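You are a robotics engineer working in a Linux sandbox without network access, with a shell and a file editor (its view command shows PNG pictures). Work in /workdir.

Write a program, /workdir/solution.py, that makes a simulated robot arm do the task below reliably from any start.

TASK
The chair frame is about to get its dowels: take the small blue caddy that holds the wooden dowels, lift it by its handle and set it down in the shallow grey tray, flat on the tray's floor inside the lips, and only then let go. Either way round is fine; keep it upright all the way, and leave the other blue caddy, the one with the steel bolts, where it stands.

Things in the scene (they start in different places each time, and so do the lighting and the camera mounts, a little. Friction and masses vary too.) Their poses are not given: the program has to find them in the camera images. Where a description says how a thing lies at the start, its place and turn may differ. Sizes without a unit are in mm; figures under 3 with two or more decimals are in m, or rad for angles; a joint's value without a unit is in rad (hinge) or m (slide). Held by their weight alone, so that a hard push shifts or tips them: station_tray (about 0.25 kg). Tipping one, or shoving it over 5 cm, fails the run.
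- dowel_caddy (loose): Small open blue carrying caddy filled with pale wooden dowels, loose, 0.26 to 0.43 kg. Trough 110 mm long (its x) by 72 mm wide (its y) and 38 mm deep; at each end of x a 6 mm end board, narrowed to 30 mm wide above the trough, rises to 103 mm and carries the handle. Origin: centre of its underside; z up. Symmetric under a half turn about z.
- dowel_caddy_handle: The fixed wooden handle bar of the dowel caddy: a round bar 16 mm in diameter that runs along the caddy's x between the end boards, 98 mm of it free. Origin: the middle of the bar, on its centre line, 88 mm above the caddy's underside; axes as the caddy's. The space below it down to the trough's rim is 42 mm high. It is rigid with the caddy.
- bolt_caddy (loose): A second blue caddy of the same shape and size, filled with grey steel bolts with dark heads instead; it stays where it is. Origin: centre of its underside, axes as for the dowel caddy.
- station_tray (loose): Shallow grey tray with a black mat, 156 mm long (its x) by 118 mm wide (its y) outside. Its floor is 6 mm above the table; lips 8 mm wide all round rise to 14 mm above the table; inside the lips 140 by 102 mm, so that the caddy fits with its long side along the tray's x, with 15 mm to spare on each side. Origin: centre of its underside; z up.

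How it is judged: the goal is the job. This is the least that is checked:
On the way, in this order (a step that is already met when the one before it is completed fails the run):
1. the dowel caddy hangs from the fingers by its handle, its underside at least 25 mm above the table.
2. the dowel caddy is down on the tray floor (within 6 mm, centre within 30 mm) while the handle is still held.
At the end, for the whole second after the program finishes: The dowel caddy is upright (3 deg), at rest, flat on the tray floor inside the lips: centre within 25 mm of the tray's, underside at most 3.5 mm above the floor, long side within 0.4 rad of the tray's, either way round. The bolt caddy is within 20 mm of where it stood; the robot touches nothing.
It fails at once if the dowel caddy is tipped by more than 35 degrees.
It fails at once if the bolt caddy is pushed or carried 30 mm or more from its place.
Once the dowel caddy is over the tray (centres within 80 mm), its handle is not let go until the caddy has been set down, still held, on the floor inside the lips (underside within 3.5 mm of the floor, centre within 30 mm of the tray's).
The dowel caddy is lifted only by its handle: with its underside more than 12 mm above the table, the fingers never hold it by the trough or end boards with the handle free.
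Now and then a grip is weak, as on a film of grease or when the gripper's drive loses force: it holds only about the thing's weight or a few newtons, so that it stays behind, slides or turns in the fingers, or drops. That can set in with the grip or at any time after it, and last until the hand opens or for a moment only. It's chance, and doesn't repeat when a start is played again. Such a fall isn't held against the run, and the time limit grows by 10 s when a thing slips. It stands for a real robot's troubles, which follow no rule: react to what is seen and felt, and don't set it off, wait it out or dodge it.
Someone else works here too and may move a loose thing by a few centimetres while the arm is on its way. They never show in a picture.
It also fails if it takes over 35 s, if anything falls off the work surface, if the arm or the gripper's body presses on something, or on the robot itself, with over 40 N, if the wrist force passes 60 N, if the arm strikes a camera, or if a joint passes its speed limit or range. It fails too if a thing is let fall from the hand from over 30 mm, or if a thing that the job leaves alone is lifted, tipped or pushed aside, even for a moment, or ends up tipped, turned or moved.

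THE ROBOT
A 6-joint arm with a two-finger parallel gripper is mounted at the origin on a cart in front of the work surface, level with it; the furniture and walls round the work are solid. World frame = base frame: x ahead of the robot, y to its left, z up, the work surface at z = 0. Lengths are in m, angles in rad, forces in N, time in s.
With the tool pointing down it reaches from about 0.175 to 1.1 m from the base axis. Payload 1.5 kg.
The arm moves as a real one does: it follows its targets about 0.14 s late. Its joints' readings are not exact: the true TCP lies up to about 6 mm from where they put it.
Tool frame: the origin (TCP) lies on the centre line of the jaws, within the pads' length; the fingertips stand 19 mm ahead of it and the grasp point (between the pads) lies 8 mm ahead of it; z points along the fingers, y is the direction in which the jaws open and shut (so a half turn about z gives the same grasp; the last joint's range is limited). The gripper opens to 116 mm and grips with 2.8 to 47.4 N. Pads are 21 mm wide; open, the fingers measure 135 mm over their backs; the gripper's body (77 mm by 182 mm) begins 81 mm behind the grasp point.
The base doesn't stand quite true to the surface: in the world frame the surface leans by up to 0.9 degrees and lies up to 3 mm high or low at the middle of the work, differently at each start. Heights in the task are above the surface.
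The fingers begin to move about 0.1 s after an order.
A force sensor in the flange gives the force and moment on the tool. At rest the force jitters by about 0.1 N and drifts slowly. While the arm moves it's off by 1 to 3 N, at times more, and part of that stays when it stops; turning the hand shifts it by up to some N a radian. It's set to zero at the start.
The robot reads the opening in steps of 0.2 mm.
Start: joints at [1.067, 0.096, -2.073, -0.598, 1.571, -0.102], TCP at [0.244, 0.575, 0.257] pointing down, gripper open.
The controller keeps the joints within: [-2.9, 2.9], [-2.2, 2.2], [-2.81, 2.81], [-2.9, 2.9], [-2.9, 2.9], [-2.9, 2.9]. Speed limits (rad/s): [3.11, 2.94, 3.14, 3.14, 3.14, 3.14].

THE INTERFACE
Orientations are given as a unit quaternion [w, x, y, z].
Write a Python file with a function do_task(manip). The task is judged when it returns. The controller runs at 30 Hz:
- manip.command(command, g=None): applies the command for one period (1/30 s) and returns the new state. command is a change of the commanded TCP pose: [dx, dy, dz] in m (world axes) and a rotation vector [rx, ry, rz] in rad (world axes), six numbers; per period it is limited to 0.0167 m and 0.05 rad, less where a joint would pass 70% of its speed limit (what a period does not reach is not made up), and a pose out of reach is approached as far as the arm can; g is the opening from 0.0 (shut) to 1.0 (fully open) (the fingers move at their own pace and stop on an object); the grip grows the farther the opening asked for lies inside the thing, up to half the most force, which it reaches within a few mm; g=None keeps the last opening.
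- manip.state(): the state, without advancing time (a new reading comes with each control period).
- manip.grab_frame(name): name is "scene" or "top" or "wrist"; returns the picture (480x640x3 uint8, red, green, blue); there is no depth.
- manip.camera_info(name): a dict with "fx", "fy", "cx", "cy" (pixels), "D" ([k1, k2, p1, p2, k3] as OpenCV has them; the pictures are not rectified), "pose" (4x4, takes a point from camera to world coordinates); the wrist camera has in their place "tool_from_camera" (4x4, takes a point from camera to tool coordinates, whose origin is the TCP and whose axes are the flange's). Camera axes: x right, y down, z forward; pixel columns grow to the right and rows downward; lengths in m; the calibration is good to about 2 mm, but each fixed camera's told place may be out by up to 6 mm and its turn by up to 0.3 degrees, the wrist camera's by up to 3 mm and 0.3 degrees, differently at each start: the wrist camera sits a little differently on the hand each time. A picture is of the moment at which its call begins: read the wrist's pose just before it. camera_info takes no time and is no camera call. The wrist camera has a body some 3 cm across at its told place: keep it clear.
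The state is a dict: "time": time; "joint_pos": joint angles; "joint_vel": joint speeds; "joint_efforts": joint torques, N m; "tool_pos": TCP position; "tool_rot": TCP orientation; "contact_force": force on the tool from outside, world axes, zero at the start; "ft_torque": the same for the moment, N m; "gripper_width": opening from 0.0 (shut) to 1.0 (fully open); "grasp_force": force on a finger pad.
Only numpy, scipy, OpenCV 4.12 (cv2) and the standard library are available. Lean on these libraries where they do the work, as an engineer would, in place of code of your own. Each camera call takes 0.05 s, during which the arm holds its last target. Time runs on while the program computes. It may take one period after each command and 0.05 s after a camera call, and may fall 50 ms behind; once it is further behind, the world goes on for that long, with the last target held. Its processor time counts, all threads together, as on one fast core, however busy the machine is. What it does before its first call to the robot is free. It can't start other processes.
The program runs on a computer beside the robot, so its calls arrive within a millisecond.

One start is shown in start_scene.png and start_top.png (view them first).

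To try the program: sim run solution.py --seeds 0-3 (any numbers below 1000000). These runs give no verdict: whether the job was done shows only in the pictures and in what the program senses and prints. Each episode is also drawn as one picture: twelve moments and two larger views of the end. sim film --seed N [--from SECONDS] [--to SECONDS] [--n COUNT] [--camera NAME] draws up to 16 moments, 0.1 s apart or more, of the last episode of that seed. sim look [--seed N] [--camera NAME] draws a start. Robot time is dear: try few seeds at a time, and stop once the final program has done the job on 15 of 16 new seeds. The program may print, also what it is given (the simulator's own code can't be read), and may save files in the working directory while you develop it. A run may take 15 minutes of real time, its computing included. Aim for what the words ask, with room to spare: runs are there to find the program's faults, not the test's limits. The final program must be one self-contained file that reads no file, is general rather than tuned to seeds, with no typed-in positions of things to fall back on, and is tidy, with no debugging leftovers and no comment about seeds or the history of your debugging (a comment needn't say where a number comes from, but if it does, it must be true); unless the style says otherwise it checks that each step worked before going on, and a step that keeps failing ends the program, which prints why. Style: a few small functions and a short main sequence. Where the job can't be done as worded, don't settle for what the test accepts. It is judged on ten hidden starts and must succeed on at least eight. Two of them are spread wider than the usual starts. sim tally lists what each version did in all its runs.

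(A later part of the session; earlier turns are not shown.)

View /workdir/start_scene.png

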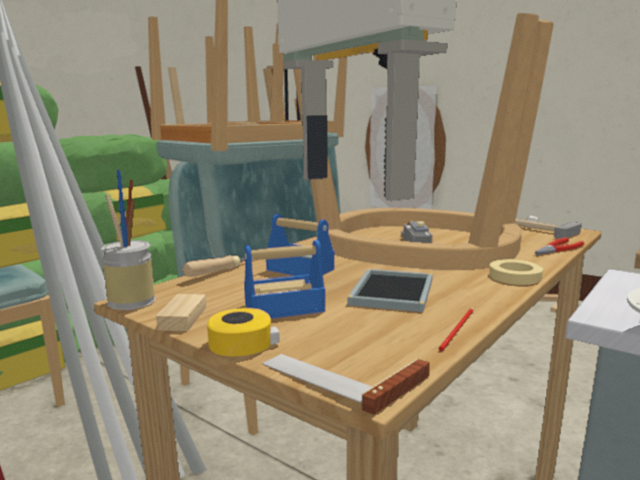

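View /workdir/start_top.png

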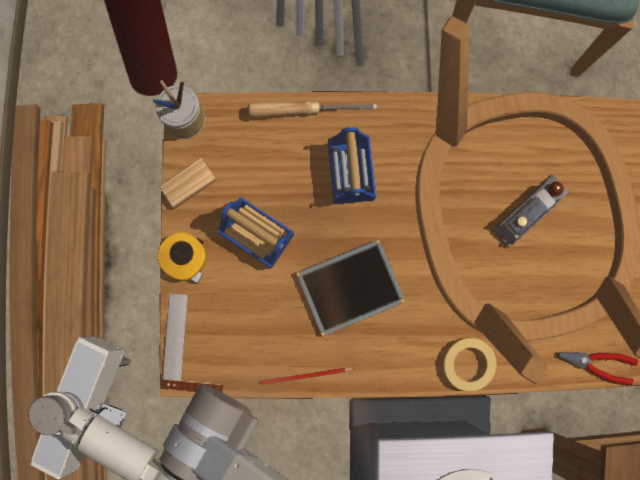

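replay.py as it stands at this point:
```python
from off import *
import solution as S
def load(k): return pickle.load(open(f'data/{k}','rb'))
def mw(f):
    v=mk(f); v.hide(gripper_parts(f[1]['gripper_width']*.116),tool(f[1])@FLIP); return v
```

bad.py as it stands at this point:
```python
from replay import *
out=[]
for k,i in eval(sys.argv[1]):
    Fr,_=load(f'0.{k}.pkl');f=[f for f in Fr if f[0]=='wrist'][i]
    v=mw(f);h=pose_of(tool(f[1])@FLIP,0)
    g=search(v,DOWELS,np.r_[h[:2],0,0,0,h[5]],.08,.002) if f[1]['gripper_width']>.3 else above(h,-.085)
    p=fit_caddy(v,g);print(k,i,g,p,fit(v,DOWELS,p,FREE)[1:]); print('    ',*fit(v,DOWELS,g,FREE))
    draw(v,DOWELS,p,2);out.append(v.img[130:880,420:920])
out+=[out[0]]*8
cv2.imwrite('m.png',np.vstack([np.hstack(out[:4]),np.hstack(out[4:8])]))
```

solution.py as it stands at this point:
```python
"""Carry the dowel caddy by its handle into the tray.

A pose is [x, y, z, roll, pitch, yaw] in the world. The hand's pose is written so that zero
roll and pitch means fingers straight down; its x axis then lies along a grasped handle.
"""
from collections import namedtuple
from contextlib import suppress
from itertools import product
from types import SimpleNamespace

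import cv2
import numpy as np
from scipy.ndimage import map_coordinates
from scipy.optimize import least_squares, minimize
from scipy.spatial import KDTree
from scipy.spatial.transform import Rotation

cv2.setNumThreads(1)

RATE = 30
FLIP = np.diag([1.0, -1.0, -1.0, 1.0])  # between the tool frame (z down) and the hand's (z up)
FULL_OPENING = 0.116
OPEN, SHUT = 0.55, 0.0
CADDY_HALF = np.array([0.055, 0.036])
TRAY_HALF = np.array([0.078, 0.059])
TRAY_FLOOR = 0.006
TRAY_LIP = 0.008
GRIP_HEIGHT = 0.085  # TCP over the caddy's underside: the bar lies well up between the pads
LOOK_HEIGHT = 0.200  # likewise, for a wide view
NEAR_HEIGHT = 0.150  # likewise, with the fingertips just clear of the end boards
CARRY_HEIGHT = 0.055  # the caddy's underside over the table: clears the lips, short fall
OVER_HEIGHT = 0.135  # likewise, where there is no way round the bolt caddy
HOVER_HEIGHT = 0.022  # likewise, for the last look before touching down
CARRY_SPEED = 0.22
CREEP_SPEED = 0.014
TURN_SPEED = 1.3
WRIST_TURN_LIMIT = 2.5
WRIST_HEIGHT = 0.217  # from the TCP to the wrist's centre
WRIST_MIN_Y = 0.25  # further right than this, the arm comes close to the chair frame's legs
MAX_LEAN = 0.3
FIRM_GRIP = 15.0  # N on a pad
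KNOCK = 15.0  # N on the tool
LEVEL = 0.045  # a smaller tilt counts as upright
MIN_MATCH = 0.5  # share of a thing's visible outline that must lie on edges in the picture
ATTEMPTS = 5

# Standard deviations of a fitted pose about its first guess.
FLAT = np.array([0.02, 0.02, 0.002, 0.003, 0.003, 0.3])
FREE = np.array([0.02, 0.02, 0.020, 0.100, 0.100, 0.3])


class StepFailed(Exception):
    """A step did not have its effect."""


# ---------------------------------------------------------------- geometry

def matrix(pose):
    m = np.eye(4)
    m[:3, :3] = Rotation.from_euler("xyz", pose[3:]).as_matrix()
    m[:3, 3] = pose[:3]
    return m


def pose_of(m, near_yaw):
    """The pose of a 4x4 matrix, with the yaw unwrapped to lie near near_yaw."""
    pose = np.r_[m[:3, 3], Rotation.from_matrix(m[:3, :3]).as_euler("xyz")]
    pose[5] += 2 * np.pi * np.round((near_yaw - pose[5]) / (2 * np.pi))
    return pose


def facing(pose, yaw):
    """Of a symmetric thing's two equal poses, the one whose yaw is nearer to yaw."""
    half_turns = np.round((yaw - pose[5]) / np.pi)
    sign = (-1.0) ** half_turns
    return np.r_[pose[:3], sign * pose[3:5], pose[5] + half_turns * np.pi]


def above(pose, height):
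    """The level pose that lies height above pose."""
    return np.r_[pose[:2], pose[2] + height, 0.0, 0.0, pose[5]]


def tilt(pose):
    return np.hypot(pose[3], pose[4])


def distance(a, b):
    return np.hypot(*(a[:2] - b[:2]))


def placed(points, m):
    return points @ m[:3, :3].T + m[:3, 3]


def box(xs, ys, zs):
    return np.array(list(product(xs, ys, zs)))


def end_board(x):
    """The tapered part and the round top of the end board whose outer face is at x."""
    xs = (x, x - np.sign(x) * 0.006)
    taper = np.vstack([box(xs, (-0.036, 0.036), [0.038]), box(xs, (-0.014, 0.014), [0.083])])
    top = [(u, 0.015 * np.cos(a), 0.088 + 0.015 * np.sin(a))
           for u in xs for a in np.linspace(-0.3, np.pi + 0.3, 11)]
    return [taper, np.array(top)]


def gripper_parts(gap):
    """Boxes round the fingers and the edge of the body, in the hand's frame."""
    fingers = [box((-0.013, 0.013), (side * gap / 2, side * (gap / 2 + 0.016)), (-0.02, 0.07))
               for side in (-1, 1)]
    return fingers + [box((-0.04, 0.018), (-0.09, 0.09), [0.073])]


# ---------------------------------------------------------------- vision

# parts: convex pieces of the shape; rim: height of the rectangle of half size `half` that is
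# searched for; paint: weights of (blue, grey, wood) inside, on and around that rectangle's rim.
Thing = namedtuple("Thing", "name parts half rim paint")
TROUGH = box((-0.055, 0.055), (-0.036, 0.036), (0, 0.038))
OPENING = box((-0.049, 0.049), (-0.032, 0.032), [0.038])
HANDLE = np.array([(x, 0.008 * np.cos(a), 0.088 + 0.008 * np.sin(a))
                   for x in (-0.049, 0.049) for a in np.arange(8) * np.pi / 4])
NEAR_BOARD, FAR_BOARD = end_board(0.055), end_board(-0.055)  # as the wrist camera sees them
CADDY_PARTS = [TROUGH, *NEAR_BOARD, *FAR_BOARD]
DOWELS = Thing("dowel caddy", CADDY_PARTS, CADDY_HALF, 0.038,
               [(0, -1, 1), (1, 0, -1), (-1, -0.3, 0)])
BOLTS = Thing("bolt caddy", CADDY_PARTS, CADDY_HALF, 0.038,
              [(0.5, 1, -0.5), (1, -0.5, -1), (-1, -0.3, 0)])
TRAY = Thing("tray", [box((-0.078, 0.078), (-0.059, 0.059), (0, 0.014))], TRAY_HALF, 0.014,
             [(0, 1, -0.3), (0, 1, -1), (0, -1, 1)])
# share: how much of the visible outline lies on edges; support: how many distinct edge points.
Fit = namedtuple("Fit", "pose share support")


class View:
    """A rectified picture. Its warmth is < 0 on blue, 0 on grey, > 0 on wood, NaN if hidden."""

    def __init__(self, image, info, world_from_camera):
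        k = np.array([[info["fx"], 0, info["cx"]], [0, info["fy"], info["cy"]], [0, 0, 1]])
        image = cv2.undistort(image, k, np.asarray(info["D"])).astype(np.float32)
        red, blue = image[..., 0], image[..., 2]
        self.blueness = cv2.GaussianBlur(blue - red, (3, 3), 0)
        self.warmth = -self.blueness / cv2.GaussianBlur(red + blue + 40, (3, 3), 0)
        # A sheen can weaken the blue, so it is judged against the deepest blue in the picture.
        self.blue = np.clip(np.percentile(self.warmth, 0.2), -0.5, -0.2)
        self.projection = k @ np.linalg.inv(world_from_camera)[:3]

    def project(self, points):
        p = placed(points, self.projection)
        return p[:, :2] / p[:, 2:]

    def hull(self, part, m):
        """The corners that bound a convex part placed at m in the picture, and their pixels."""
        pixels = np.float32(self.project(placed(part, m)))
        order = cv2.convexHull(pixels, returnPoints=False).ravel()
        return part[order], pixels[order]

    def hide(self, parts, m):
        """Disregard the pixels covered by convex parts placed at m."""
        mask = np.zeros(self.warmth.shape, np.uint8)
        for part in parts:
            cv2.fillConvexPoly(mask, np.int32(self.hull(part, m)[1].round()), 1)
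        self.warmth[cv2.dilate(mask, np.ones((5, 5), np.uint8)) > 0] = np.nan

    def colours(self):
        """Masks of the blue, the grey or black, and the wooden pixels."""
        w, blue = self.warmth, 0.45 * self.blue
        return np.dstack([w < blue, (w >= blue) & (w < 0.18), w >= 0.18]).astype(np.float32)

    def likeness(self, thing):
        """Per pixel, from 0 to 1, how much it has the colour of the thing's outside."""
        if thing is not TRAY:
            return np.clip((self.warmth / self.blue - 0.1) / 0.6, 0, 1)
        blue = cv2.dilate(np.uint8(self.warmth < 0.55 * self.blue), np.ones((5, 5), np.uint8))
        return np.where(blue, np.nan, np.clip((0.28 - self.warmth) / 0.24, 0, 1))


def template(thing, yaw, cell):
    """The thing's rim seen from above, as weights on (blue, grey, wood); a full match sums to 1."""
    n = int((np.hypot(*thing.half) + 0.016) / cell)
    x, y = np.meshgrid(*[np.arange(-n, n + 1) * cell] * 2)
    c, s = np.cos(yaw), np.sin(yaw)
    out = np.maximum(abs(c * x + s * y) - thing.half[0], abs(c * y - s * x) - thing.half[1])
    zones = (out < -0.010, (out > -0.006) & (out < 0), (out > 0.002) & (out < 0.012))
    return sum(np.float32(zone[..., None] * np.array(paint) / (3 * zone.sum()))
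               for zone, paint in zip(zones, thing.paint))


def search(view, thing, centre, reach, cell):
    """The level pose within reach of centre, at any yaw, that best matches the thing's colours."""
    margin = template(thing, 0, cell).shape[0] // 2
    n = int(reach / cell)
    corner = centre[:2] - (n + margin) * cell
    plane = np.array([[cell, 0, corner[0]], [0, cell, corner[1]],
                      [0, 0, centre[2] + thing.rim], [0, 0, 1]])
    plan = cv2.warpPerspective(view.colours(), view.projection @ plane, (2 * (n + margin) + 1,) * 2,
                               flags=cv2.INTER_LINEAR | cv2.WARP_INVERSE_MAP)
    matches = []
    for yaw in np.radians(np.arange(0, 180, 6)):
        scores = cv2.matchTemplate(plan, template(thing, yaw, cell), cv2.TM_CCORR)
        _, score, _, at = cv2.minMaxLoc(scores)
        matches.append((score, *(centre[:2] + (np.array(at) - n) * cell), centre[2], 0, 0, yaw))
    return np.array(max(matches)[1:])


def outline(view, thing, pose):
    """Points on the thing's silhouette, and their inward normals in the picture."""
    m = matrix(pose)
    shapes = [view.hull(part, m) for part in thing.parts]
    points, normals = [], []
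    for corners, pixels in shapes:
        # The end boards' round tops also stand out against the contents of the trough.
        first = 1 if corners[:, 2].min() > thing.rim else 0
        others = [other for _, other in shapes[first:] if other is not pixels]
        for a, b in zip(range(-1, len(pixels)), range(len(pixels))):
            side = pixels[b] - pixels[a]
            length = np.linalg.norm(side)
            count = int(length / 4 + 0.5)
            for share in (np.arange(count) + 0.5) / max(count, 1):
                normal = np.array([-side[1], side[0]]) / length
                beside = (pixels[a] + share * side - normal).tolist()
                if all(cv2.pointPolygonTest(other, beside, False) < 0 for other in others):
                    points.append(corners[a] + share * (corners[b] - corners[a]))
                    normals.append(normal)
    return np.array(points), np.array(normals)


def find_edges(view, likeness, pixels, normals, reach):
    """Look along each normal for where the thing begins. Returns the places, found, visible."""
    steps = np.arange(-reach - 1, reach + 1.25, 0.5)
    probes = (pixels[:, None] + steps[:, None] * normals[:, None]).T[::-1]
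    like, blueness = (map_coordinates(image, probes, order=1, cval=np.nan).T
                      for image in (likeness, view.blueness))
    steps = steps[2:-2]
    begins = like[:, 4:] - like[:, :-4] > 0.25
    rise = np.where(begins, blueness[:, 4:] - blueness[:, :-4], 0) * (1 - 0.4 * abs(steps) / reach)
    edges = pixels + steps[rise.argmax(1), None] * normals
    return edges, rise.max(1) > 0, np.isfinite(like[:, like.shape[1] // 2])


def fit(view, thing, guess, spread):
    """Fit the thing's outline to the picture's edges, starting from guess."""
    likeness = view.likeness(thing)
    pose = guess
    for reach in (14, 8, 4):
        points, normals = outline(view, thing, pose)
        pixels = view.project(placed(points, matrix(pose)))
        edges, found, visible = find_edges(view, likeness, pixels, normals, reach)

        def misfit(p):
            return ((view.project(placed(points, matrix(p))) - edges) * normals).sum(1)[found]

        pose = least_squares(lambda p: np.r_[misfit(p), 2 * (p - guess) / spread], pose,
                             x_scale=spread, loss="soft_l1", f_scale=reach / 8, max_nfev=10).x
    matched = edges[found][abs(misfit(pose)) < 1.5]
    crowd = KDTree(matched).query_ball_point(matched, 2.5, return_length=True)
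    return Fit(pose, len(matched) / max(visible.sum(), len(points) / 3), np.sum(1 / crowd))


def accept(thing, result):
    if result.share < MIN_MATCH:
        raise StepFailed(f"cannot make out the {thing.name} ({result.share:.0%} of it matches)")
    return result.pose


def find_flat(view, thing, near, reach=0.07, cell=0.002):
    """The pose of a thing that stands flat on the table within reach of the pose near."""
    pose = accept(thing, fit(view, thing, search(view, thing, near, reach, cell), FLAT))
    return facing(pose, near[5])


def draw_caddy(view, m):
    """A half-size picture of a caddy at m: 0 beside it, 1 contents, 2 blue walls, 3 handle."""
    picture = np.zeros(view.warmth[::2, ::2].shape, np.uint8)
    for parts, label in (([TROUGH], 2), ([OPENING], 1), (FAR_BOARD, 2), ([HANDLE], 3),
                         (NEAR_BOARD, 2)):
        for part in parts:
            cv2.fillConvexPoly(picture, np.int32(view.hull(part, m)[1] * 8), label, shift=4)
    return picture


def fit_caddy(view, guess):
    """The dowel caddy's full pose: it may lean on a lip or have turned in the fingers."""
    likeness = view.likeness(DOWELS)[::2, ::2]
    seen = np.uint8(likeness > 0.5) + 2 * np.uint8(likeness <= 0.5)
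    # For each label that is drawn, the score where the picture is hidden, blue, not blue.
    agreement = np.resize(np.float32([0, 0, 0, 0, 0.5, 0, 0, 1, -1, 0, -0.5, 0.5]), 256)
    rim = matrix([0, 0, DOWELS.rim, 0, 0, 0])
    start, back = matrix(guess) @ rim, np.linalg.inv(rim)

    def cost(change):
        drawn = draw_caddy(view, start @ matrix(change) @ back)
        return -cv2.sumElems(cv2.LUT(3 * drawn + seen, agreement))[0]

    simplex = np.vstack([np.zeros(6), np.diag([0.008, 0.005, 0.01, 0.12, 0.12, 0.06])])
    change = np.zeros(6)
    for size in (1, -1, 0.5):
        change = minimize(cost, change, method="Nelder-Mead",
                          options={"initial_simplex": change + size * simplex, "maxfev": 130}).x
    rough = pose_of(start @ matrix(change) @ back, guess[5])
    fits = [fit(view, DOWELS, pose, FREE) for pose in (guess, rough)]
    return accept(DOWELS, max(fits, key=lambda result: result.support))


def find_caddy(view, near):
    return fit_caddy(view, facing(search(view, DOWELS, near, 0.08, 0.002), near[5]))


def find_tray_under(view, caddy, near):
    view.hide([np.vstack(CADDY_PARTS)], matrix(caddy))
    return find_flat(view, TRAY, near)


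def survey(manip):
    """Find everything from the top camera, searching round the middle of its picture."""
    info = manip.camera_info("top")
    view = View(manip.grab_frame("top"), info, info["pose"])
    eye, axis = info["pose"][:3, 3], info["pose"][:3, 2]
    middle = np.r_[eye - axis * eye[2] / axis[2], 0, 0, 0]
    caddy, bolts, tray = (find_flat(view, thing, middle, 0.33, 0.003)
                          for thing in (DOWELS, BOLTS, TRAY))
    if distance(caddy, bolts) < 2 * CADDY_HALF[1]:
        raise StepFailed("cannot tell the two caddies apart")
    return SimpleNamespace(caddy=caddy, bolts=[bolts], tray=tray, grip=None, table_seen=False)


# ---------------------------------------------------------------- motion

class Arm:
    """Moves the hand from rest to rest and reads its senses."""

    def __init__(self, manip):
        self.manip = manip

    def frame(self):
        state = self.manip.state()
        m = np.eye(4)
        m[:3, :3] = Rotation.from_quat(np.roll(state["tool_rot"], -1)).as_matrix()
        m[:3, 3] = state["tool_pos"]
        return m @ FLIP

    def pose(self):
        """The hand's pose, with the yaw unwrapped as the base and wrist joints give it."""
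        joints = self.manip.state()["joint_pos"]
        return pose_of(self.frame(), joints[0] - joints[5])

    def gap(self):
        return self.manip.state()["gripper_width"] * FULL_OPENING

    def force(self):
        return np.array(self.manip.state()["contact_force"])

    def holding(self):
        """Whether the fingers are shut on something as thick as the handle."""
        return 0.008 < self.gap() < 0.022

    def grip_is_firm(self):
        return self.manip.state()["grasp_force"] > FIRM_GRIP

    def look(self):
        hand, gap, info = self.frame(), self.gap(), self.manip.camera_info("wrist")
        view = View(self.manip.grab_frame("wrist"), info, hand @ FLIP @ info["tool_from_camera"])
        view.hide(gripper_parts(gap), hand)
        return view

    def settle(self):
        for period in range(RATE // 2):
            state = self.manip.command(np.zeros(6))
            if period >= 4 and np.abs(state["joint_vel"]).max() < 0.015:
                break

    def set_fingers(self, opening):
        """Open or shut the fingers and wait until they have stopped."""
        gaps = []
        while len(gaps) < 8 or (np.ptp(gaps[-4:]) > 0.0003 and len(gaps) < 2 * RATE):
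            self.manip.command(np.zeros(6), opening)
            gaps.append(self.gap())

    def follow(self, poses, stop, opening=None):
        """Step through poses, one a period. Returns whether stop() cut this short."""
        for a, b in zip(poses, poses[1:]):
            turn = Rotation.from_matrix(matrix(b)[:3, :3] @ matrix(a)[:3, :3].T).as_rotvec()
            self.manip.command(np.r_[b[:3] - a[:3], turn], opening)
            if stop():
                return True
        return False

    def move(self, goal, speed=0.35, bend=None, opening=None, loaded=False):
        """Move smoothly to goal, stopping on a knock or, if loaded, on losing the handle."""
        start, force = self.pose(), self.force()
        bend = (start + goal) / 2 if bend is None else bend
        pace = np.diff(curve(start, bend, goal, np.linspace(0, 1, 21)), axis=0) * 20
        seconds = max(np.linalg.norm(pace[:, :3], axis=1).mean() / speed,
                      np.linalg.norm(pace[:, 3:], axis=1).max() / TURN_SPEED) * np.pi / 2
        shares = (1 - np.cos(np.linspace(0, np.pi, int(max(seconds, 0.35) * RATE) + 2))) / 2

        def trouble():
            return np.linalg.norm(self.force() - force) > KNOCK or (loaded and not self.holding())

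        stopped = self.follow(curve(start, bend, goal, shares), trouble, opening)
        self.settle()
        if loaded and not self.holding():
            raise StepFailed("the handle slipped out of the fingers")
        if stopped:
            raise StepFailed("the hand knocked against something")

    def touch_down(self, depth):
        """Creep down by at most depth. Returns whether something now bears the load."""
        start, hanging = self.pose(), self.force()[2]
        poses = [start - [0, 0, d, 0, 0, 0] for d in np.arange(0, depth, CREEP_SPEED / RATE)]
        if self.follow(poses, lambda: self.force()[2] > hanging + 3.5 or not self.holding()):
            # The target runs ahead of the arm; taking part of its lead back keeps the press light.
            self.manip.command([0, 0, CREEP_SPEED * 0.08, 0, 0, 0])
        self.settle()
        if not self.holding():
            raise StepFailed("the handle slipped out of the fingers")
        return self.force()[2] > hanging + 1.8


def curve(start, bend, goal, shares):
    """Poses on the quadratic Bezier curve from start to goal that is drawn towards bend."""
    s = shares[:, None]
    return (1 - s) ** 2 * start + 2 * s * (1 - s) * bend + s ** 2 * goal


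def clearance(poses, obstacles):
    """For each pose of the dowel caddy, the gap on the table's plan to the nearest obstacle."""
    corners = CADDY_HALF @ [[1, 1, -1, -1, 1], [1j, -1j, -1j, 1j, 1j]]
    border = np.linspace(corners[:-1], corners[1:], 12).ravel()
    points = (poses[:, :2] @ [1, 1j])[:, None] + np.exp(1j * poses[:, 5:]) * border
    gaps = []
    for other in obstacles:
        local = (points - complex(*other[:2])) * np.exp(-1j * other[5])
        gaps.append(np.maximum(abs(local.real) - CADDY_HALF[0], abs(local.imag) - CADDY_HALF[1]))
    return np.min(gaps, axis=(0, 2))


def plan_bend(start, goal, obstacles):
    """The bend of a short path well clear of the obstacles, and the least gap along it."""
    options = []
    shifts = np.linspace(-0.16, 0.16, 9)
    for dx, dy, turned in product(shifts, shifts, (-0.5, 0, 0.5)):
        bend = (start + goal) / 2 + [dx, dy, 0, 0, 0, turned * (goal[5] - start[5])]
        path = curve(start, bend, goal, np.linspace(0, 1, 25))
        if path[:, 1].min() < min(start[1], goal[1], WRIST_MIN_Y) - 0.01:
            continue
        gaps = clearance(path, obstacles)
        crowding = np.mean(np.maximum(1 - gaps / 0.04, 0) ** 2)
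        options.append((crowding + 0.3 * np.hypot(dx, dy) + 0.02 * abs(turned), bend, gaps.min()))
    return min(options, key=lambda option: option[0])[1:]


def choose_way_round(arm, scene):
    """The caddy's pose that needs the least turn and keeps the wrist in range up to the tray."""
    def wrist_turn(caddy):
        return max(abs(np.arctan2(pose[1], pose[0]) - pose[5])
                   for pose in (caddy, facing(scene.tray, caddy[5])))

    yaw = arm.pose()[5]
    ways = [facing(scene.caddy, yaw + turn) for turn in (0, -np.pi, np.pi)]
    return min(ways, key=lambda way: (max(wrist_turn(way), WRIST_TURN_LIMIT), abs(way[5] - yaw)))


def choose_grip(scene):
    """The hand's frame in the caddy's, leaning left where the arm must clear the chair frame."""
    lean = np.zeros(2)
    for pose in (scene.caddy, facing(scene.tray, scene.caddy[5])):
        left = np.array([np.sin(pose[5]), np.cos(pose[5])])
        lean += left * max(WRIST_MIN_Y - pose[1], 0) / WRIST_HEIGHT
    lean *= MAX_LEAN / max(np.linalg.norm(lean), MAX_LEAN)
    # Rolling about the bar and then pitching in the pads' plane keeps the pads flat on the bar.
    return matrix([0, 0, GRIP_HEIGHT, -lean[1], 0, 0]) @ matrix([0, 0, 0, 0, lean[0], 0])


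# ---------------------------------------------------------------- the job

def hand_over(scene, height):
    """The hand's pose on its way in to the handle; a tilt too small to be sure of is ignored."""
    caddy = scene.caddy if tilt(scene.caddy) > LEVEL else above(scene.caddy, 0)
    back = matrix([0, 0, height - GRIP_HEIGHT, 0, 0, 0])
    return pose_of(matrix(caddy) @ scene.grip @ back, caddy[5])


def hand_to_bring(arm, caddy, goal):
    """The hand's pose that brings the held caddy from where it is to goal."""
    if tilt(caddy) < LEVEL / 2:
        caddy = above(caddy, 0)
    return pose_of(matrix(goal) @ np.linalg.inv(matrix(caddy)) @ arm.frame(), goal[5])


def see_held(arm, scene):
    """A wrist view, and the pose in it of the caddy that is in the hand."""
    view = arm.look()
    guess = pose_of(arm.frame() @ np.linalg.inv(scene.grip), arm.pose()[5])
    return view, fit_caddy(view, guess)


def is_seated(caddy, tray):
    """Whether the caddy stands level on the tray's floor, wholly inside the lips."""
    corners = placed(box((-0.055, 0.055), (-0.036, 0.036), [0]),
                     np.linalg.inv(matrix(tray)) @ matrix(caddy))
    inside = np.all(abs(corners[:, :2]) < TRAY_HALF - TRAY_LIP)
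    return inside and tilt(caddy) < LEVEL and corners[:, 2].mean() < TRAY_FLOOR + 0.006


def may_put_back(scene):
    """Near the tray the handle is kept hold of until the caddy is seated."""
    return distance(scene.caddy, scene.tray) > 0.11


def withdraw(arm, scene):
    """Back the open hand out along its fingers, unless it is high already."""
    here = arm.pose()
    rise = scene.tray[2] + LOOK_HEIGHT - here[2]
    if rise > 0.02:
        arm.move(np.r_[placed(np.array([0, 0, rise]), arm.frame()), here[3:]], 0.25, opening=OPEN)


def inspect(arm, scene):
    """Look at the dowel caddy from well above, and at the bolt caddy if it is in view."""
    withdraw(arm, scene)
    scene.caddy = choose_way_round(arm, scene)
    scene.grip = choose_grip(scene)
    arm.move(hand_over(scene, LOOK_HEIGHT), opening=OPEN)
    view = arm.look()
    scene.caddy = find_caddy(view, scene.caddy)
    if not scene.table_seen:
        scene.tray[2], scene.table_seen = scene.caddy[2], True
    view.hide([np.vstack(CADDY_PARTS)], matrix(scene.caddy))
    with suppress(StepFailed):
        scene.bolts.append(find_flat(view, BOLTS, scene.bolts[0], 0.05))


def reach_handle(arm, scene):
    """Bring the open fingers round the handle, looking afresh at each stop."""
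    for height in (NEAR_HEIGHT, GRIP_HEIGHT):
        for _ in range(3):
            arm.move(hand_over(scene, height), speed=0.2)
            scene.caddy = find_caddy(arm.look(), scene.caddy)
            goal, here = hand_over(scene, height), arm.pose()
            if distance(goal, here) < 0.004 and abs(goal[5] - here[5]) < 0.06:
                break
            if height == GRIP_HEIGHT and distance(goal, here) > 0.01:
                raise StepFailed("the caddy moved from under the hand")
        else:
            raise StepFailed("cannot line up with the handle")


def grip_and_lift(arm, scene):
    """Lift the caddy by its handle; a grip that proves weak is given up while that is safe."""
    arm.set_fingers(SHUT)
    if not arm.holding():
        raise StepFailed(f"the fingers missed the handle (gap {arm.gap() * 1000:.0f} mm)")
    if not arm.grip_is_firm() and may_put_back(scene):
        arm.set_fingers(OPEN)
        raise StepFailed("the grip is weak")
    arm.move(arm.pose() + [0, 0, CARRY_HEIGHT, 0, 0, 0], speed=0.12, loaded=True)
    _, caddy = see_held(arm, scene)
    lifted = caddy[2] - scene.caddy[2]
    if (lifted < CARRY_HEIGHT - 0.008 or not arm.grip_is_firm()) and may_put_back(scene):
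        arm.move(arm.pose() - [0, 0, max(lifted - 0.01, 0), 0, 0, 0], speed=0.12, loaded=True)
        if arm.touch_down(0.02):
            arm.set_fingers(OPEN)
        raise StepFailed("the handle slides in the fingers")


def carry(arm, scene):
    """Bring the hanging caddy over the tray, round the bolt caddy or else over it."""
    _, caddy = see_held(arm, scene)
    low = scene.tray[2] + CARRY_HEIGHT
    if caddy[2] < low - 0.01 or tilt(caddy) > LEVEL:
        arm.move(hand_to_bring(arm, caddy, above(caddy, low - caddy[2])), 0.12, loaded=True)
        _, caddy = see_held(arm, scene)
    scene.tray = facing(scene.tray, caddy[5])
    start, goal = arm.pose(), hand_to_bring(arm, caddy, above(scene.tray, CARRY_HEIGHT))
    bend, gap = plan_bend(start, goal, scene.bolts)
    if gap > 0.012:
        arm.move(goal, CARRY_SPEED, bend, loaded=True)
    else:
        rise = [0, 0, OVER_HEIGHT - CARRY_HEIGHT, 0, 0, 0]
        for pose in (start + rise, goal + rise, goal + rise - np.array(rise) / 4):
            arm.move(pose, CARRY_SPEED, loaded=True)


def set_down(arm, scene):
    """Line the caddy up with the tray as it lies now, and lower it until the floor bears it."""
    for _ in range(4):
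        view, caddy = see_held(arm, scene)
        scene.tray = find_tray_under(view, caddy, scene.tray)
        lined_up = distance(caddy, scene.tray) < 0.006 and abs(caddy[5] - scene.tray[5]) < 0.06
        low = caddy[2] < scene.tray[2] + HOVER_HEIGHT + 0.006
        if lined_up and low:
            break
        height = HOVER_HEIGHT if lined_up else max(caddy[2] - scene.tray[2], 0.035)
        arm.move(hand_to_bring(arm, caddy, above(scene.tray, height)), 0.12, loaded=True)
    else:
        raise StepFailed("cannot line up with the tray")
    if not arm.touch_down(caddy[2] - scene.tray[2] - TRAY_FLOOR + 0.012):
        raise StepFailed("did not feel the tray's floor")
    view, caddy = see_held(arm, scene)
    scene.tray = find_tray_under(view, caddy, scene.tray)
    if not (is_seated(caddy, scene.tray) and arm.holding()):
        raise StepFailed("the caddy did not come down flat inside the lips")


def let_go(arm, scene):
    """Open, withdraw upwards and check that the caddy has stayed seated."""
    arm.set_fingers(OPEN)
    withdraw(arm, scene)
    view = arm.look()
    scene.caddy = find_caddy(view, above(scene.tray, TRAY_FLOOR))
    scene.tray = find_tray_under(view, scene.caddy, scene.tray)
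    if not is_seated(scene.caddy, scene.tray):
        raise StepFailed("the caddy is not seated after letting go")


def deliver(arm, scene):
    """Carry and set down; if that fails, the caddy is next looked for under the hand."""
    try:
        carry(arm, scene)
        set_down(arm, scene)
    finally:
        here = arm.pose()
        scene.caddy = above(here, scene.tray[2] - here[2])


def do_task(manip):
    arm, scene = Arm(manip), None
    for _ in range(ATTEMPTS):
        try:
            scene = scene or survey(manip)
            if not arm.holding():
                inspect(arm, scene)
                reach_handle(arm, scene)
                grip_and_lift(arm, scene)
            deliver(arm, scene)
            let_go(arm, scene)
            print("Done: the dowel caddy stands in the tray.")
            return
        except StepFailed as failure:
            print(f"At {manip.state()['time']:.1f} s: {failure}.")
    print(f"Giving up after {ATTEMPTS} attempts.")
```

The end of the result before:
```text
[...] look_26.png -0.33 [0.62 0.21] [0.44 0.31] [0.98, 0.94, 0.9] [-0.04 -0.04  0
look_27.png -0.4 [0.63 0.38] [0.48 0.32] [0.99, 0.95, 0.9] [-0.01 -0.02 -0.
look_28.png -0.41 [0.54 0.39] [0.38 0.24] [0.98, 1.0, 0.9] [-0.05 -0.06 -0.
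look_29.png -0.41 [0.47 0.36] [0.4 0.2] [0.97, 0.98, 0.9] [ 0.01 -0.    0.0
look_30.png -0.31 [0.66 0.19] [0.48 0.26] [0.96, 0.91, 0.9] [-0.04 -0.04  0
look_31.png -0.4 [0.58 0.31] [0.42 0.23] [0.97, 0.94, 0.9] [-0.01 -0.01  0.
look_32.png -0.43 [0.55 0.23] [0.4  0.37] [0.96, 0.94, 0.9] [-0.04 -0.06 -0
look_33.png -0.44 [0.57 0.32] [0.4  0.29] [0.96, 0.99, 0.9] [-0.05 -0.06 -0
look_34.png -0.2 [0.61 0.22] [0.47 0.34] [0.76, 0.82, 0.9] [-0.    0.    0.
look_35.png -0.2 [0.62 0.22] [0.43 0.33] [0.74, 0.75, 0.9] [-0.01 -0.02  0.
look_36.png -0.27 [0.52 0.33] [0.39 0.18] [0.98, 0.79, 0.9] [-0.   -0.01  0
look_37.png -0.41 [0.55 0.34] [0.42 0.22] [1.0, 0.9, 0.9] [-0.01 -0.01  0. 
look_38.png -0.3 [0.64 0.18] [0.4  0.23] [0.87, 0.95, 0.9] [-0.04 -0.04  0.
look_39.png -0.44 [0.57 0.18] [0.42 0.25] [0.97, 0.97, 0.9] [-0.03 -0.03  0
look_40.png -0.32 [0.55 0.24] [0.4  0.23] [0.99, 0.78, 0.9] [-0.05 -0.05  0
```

```bash
cd /workdir; sed -i 's/MIN_MATCH = 0.5/MIN_MATCH = 0.45/; s/^LEVEL = 0.045/LEVEL = 0.05/' solution.py; sim run dev.py --seeds 17; sim run dev.py --seeds 100-104
```

```text
seed 17: ran (17.22 s, 3.14 s of it while the program computed)
  peaks (forces smoothed over 0.04 s; joint_speed as a share of its limit): {'wrist_N': 13.68, 'joint_speed': 0.43}
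  printed:
    survey [606.6 196.1  -0.1  -0.   -0.   15.4] [425.3 182.6  -0.1  -0.   -0.  -67.3]
    3.5 inspect c [618.2 193.7   3.3   0.3  -0.9  14.9] t [425.3 182.6   3.3 -67.3] F [ 1.6 -0.3  0.1] 0
    5.5 reach_handle c [617.6 194.6   5.1   0.2  -0.4  14.6] t [425.3 182.6   3.3 -67.3] F [ 1.2 -0.5  0.3] 0
    7.3 grip_and_lift c [617.6 194.6   5.1   0.2  -0.4  14.6] t [425.3 182.6   3.3 -67.3] F [ 1.8 -0.7 -4.4] 24
       bend [0. 0. 0. 0. 0. 0.] 0.063 bolts [array([595.7, 357.4,  -9.7]), array([606.3, 356.7,  -9.4])]
       seated True caddy in tray [-0.5  3.6  7.8  0.8  0.4  0.1]
    13.8 set_down c [617.6 194.6   5.1   0.2  -0.4  14.6] t [436.9 178.3   2.5 -67.4] F [-2.3 -4.2 13. ] 24
       seated True caddy in tray [-0.2  3.4  6.7  0.8  0.1 -0. ]
    15.9 let_go c [439.7 179.6   9.2   0.8   0.1 -67.4] t [436.7 178.1   2.5 -67.4] F [ 1.6 -2.5  0.1] 0
    Done: the dowel caddy stands in the tray.
    gaps near/far leg/pens [ 32.  67. 192.] max q6 1.54
    saved 0.3429
seed 17 drawn, picture: /workdir/pics/film_8_17.png
1 run
seed 100: ran (19.95 s, 3.32 s of it while the program computed)
  peaks (forces smoothed over 0.04 s; joint_speed as a share of its limit): {'wrist_N': 5.58, 'joint_speed': 0.29}
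  printed:
    survey [583.2 217.2  -0.2  -0.   -0.    7.4] [399.1 265.4   0.1  -0.    0.  -85.8]
    3.4 inspect c [585.7 225.1   0.5  -0.2   0.9   7.1] t [399.1 265.4   0.5 -85.8] F [-2.4  1.2  0.7] 0
    5.5 reach_handle c [583.  225.6  -1.2   2.5   1.7   7. ] t [399.1 265.4   0.5 -85.8] F [-2.4  0.8  0.3] 0
    7.3 grip_and_lift c [583.  225.6  -1.2   2.5   1.7   7. ] t [399.1 265.4   0.5 -85.8] F [-1.9  0.7 -3.6] 24
       bend [-40.  -40.    0.    0.    0.  -43.6] 0.019 bolts [array([576.1, 344.3, -20.3]), array([580.2, 353. , -20.4])]
       seated True caddy in tray [-0.5 -0.2  4.3 -0.  -0.1 -0.4]
    16.4 set_down c [583.  225.6  -1.2   2.5   1.7   7. ] t [405.7 273.8   2.5  94. ] F [ 2.9 -0.1  5.7] 24
       seated True caddy in tray [-2.7 -2.7 -2.9 -1.7  0.9 -0.5]
    18.6 let_go c [408.8 271.2  -0.1  -1.7   0.9  93.5] t [405.9 273.7   2.8  94. ] F [0.7 0.1 0.5] 0
    Done: the dowel caddy stands in the tray.
    gaps near/far leg/pens [ 45.  98. 169.] max q6 1.17
    saved 0.3306
seed 101: ran (15.79 s, 2.79 s of it while the program computed)
  peaks (forces smoothed over 0.04 s; joint_speed as a share of its limit): {'wrist_N': 5.73, 'joint_speed': 0.39}
  printed:
    survey [594.  296.1  -0.4  -0.   -0.   52.9] [435.5 241.2  -0.1   0.   -0.  -54.5]
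    3.3 inspect c [596.  295.    1.4  -1.1  -0.2  52.8] t [435.5 241.2   1.4 -54.5] F [0.2 0.1 0.3] 0
    5.3 reach_handle c [596.  295.3   2.1  -1.1  -0.2  52.8] t [435.5 241.2   1.4 -54.5] F [0.6 0.2 0.4] 0
    7.1 grip_and_lift c [596.  295.3   2.1  -1.1  -0.2  52.8] t [435.5 241.2   1.4 -54.5] F [ 0.7  0.3 -2.8] 24
       bend [ 0. 40.  0.  0.  0.  0.] 0.034 bolts [array([616.8, 153. ,  -4.7]), array([619.3, 148. ,  -5.1])]
       seated True caddy in tray [-3.5  0.8  7.  -0.9  1.  -0.2]
    12.3 set_down c [596.  295.3   2.1  -1.1  -0.2  52.8] t [439.7 241.    0.1 125.7] F [-3.8 -1.3  5.8] 23
       seated True caddy in tray [-3.2  0.7  5.4 -1.   1.  -0.1]
    14.5 let_go c [441.2 237.6   5.8  -1.    1.  125.6] t [439.9 240.6   0.3 125.7] F [-2.6 -2.8 -0.1] 0
    Done: the dowel caddy stands in the tray.
    gaps near/far leg/pens [ 32. 135. 162.] max q6 1.8
    saved 0.3105
seed 102: ran (17.01 s, 3.16 s of it while the program computed)
  peaks (forces smoothed over 0.04 s; joint_speed as a share of its limit): {'wrist_N': 6.25, 'joint_speed': 0.43}; upsets: ['dowel_caddy was moved 26 mm at 2.2 s']
  printed:
    survey [637.8 309.8  -0.1   0.   -0.   14.3] [413.4 276.6   0.2  -0.    0.  -71.2]
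    3.4 inspect c [611.7 314.   -2.5   0.2  -0.5  14.4] t [413.4 276.6  -2.5 -71.2] F [-0.   0.4  0. ] 0
    5.5 reach_handle c [611.7 314.7  -1.5   0.3  -0.4  14.3] t [413.4 276.6  -2.5 -71.2] F [0.5 0.3 0.1] 0
    7.3 grip_and_lift c [611.7 314.7  -1.5   0.3  -0.4  14.3] t [413.4 276.6  -2.5 -71.2] F [ 0.4  0.7 -3.4] 24
       bend [ 0. 80.  0.  0.  0.  0.] 0.033 bolts [array([577.6, 189.2,  -4. ]), array([575.1, 183.3,  -4.3])]
       seated True caddy in tray [-1.4  0.9  7.4  0.4  0.6 -0. ]
    13.4 set_down c [611.7 314.7  -1.5   0.3  -0.4  14.3] t [412.6 272.1  -2.6 -71.2] F [-1.4 -0.9  5.8] 24
       seated True caddy in tray [-1.3  1.1  5.2  0.4  0.3 -0.1]
    15.7 let_go c [413.1 273.3   3.8   0.4   0.3 -71.2] t [412.4 271.7  -1.4 -71.1] F [ 0.7  0.  -0.2] 0
    Done: the dowel caddy stands in the tray.
    gaps near/far leg/pens [ 48. 139.  91.] max q6 1.71
    saved 0.3559
seed 103: ran (33.04 s, 6.33 s of it while the program computed)
  peaks (forces smoothed over 0.04 s; joint_speed as a share of its limit): {'wrist_N': 11.4, 'joint_speed': 0.32}; upsets: ['dowel_caddy was moved 18 mm at 2.1 s']
  printed:
    survey [594.5 274.6  -0.2  -0.   -0.    9.3] [399.1 213.   -0.1  -0.   -0.  -39.2]
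    3.2 inspect c [598.5 237.1  -6.6  -8.   -0.8   9. ] t [399.1 213.   -6.6 -39.2] F [-1.3 -1.2  0.3] 0
    6.4 reach_handle c [589.6 243.3   0.8   1.2   3.6   7.2] t [399.1 213.   -6.6 -39.2] F [-1.2 -1.4  0.4] 0
    8.2 grip_and_lift c [589.6 243.3   0.8   1.2   3.6   7.2] t [399.1 213.   -6.6 -39.2] F [-1.2 -1.7 -4. ] 24
       bend [0. 0. 0. 0. 0. 0.] 0.047 bolts [array([570.7, 388.1,  -4.3]), array([570.8, 375.6,  -4.3])]
       seated True caddy in tray [ 2.7  2.1  4.5  0.2 -0.6 -0.8]
    15.2 set_down c [589.6 243.3   0.8   1.2   3.6   7.2] t [400.6 201.7  -1.8 -39.2] F [-2.3 -2.1  2.2] 24
       seated False caddy in tray [ 4.7 -1.3  1.5 -4.3 -0.5  0.8]
    At 17.4 s: the caddy is not seated after letting go.
    18.4 inspect c [405.2 200.8   2.9   0.8  -0.5 -38.8] t [400.4 201.8  -1.8 -39.3] F [-2.1 -1.3  0.7] 0
    20.7 reach_handle c [403.6 198.7  -4.    0.8  -0.2 -38.6] t [400.4 201.8  -1.8 -39.3] F [-2.4 -1.2  0.5] 0
    22.5 grip_and_lift c [403.6 198.7  -4.    0.8  -0.2 -38.6] t [400.4 201.8  -1.8 -39.3] F [-2.8 -1.2 -3.9] 24
       bend [0. 0. 0. 0. 0. 0.] 0.106 bolts [array([570.7, 388.1,  -4.3]), array([570.8, 375.6,  -4.3])]
       seated True caddy in tray [-1.2 -0.6 -0.1  0.5  0.9  0.2]
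    26.9 set_down c [403.6 198.7  -4.    0.8  -0.2 -38.6] t [400.5 201.7  -1.8 -39.2] F [-5.4 -2.3 11.5] 24
       seated False caddy in tray [ 1.8 -4.8 -0.4 -6.6 -0.8  2.7]
    At 29.1 s: the caddy is not seated after letting go.
    At 30.1 s: cannot make out the dowel caddy (22% of it matches).
    At 30.9 s: cannot make out the dowel caddy (25% of it matches).
    At 31.6 s: cannot make out the dowel caddy (29% of it matches).
    Giving up after 5 attempts.
    gaps near/far leg/pens [ 44. 112. 135.] max q6 1.21
    saved 0.3269
seed 104: ran (29.54 s, 10.84 s of it while the program computed)
  peaks (forces smoothed over 0.04 s; joint_speed as a share of its limit): {'wrist_N': 1.56, 'joint_speed': 0.27}
  printed:
    survey [608.6 191.2  -0.2   0.   -0.  -81.8] [408.8 187.   -0.1   0.    0.  -81.2]
    3.6 inspect c [619.7 187.1   0.3   0.2   0.1  98.4] t [408.8 187.    0.3 -81.2] F [-0.2  0.4 -0.2] 0
    At 5.7 s: cannot make out the dowel caddy (10% of it matches).
    7.6 inspect c [619.6 187.   -0.6   0.1  -0.1  98.5] t [408.8 187.    0.3 -81.2] F [-0.4  0.2 -0.4] 0
    At 9.7 s: cannot make out the dowel caddy (13% of it matches).
    11.7 inspect c [619.5 187.   -0.5   0.2  -0.1  98.5] t [408.8 187.    0.3 -81.2] F [-0.1  0.7 -0.4] 0
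    At 13.8 s: cannot make out the dowel caddy (11% of it matches).
    15.7 inspect c [619.5 186.9  -0.7   0.2  -0.1  98.6] t [408.8 187.    0.3 -81.2] F [-0.2  0.5 -0.3] 0
    At 21.8 s: cannot make out the dowel caddy (5% of it matches).
    23.7 inspect c [619.6 186.9  -0.5   0.1   0.   98.5] t [408.8 187.    0.3 -81.2] F [ 0.   0.2 -0.4] 0
    At 28.2 s: cannot make out the dowel caddy (4% of it matches).
    Giving up after 5 attempts.
    gaps near/far leg/pens [147. 107. 157.] max q6 1.42
    saved 0.3354
seed 100 drawn, picture: /workdir/pics/film_13_100.png
seed 101 drawn, picture: /workdir/pics/film_13_101.png
seed 102 drawn, picture: /workdir/pics/film_13_102.png
seed 103 drawn, picture: /workdir/pics/film_13_103.png
seed 104 drawn, picture: /workdir/pics/film_13_104.png
5 run
```

```bash
cd /workdir; cat > bad.py <<'E'
from replay import *
out=[];o2=[]
for k,i in eval(sys.argv[1]):
    Fr,_=load(f'0.{k}.pkl');f=[f for f in Fr if f[0]=='wrist'][i]
    v=mw(f);h=pose_of(tool(f[1])@FLIP,0)
    g=facing(search(v,DOWELS,np.r_[h[:2],0,0,0,h[5]],.08,.002),h[5]) if f[1]['gripper_width']>.3 else above(h,-.085)
    S.MIN_MATCH=0;p=fit_caddy(v,g);print(k,i,v.blue,g,p,fit(v,DOWELS,p,FREE)[1:])
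    draw(v,DOWELS,p,1.25);out.append(v.img[:,200:620]);o2.append(cv2.resize(np.uint8(v.colours()*255),None,fx=1.25,fy=1.25)[:,200:620])
cv2.imwrite('m.png',np.vstack([np.hstack(out),np.hstack(o2)]))
E
python3 bad.py "[(3306,-1),(3269,0),(3269,3),(3354,0),(3354,2)]"
```

View /workdir/m.png

```text
3306 -1 -0.33175373 [0.4055 0.2689 0.     0.     0.     1.6755] [ 0.4098  0.2633 -0.0079  0.0457  0.0812  1.6121] (np.float64(0.6898395721925134), np.float64(104.0))
3269 0 -0.36933172 [0.5971 0.2442 0.     0.     0.     0.1047] [ 0.5985  0.2371 -0.0066 -0.139  -0.014   0.1567] (np.float64(0.8324607329842932), np.float64(113.98333333333333))
3269 3 -0.457552 [0.5927 0.243  0.     0.     0.     0.1047] [0.5897 0.2433 0.0008 0.0197 0.0625 0.1264] (np.float64(0.785), np.float64(107.56666666666666))
3354 0 -0.2546256 [0.6177 0.1978 0.     0.     0.     1.6755] [0.6197 0.1871 0.0004 0.0022 0.002  1.7169] (np.float64(0.8370786516853933), np.float64(140.0))
3354 2 -0.30061066 [ 0.5388  0.2516  0.     -0.     -0.      3.2463] [ 0.5525  0.2184  0.0031  0.1456 -0.0184  3.7274] (np.float64(0.07224334600760456), np.float64(17.0))
```

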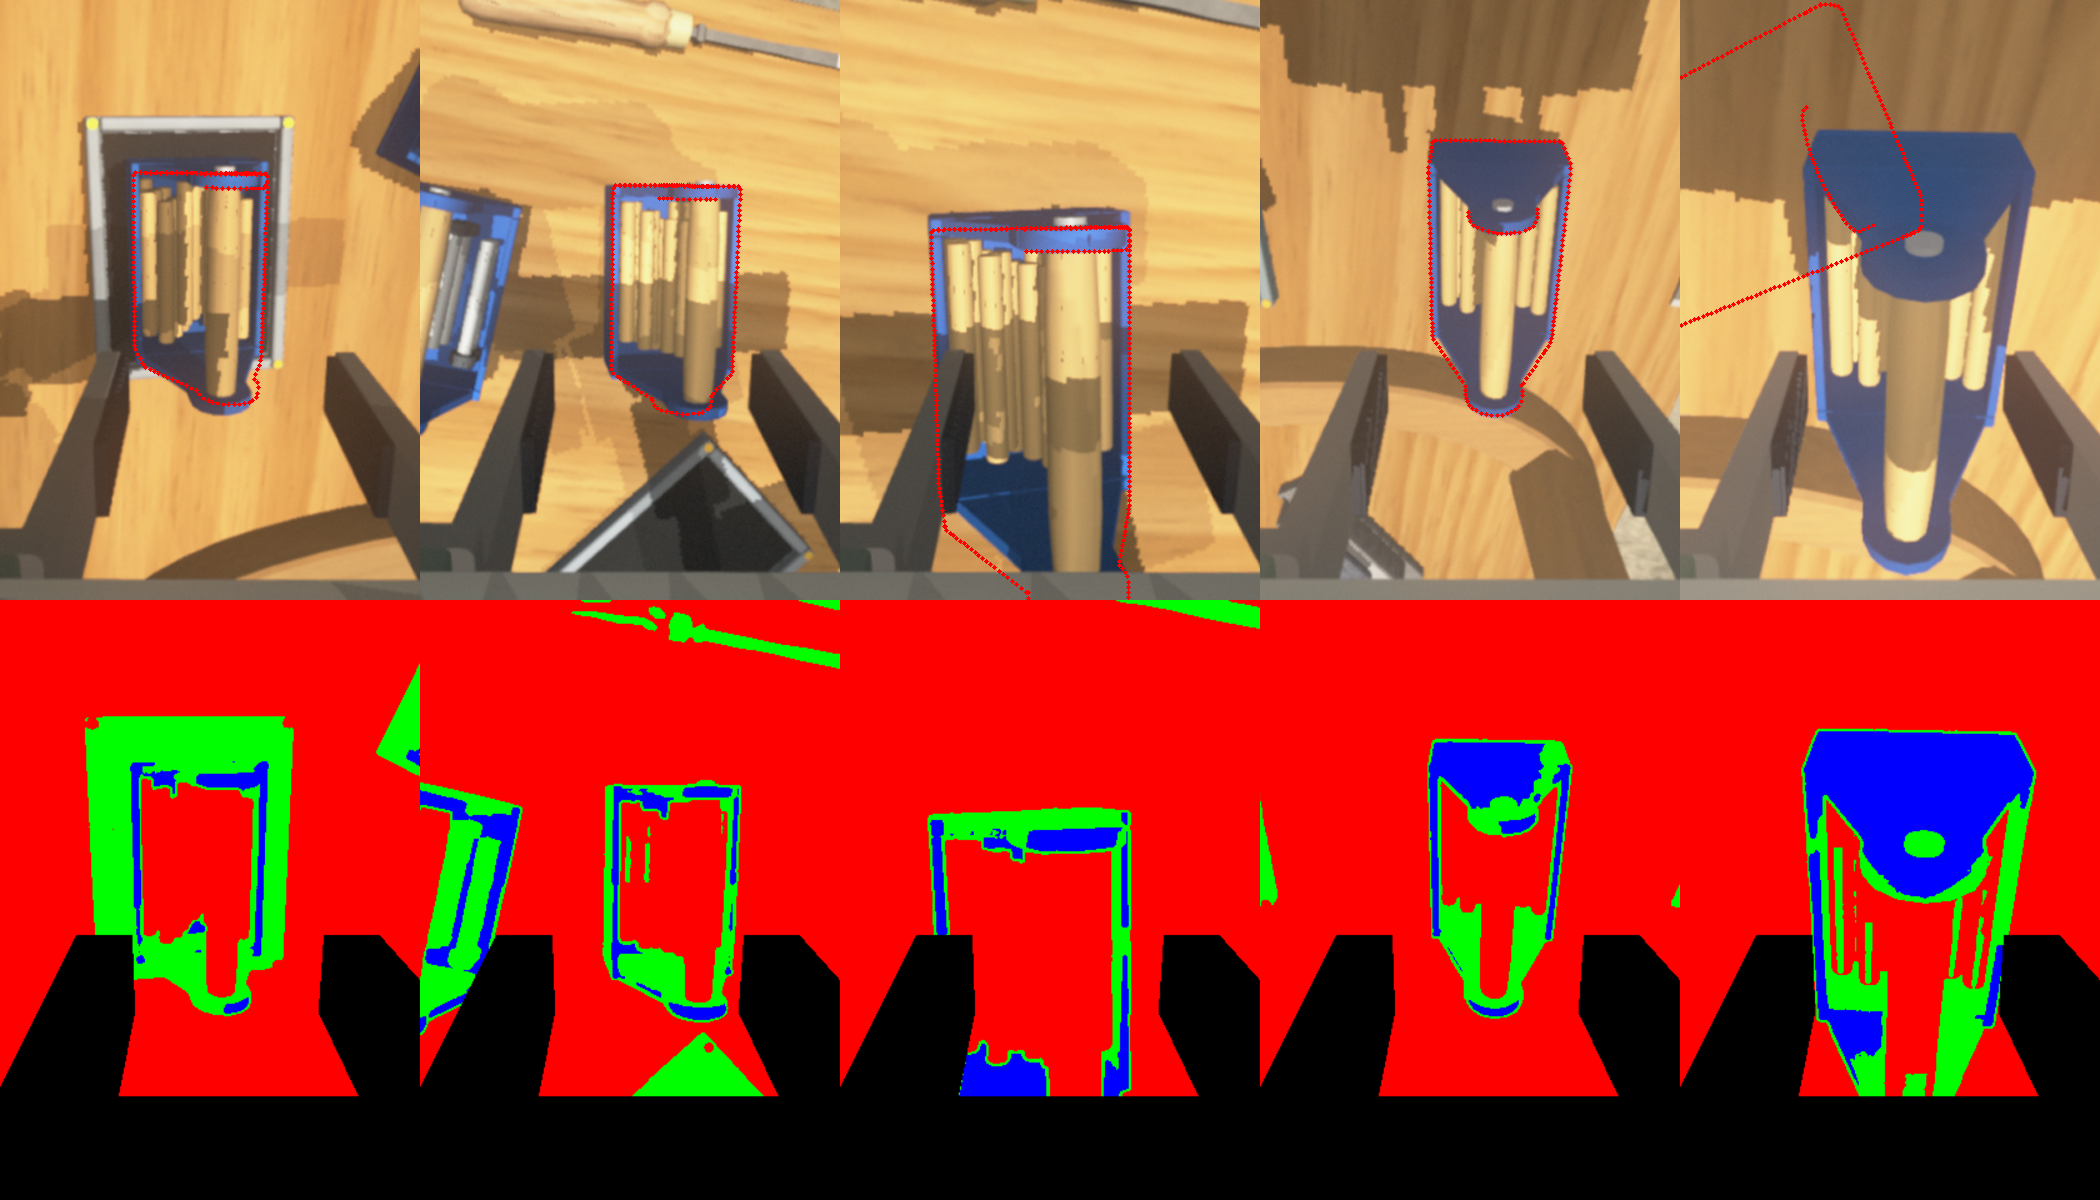

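```bash
cd /workdir; python3 - <<'E'
from replay import *
out=[]
for k,i in [(3306,-1),(3269,0),(3269,3),(3354,0),(3354,2),(3354,1)]:
    Fr,_=load(f'0.{k}.pkl');f=[f for f in Fr if f[0]=='wrist'][i]
    out.append(np.uint8(np.clip(f[3][...,::-1]*2.2,0,255)))
cv2.imwrite('m.png',np.vstack([np.hstack(out[:3]),np.hstack(out[3:])]))
Fr,_=load('0.3269.pkl');im=[f for f in Fr if f[0]=='wrist'][3][3]
print(im[160:200:3,270]); print(im[380:450:10,290]); print(im[470,::60])
Fr,_=load('0.3354.pkl');im=[f for f in Fr if f[0]=='wrist'][2][3]
print(im[110:230:15,320]); print(im[300:420:15,300]);print(im[470,::60])
E
```

View /workdir/m.png

```text
[[230 180 108]
 [229 177 108]
 [228 174 104]
 [166 128  93]
 [ 91  79  90]
 [ 92  87 112]
 [ 89  88 114]
 [ 95 106 154]
 [ 93 104 152]
 [ 95 106 153]
 [100 104 150]
 [221 182 119]
 [232 198 128]
 [234 201 132]]
[[ 32  48  77]
 [ 34  54  85]
 [ 25  47  77]
 [ 26  48  75]
 [ 28  49  77]
 [ 44  89 148]
 [202 147  86]]
[[102 101  92]
 [106 104  96]
 [109 107  98]
 [113 111 101]
 [102 101  93]
 [114 111 102]
 [113 111 100]
 [102 101  92]
 [129 126 114]
 [109 108  97]
 [105 104  96]]
[[ 57  79 117]
 [ 56  77 114]
 [ 56  80 120]
 [ 59  80 121]
 [ 60  78 118]
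 [ 68  81 116]
 [ 74  84 115]
 [ 82  88 116]]
[[ 96  93 116]
 [ 87  88 116]
 [ 86  90 121]
 [ 82  87 118]
 [ 83  87 118]
 [ 91  91 119]
 [166 125  87]
 [240 197 126]]
[[151 142 129]
 [155 148 132]
 [154 147 133]
 [156 150 136]
 [163 153 139]
 [167 156 140]
 [163 154 139]
 [161 153 138]
 [160 151 136]
 [151 145 134]
 [148 144 131]]
```

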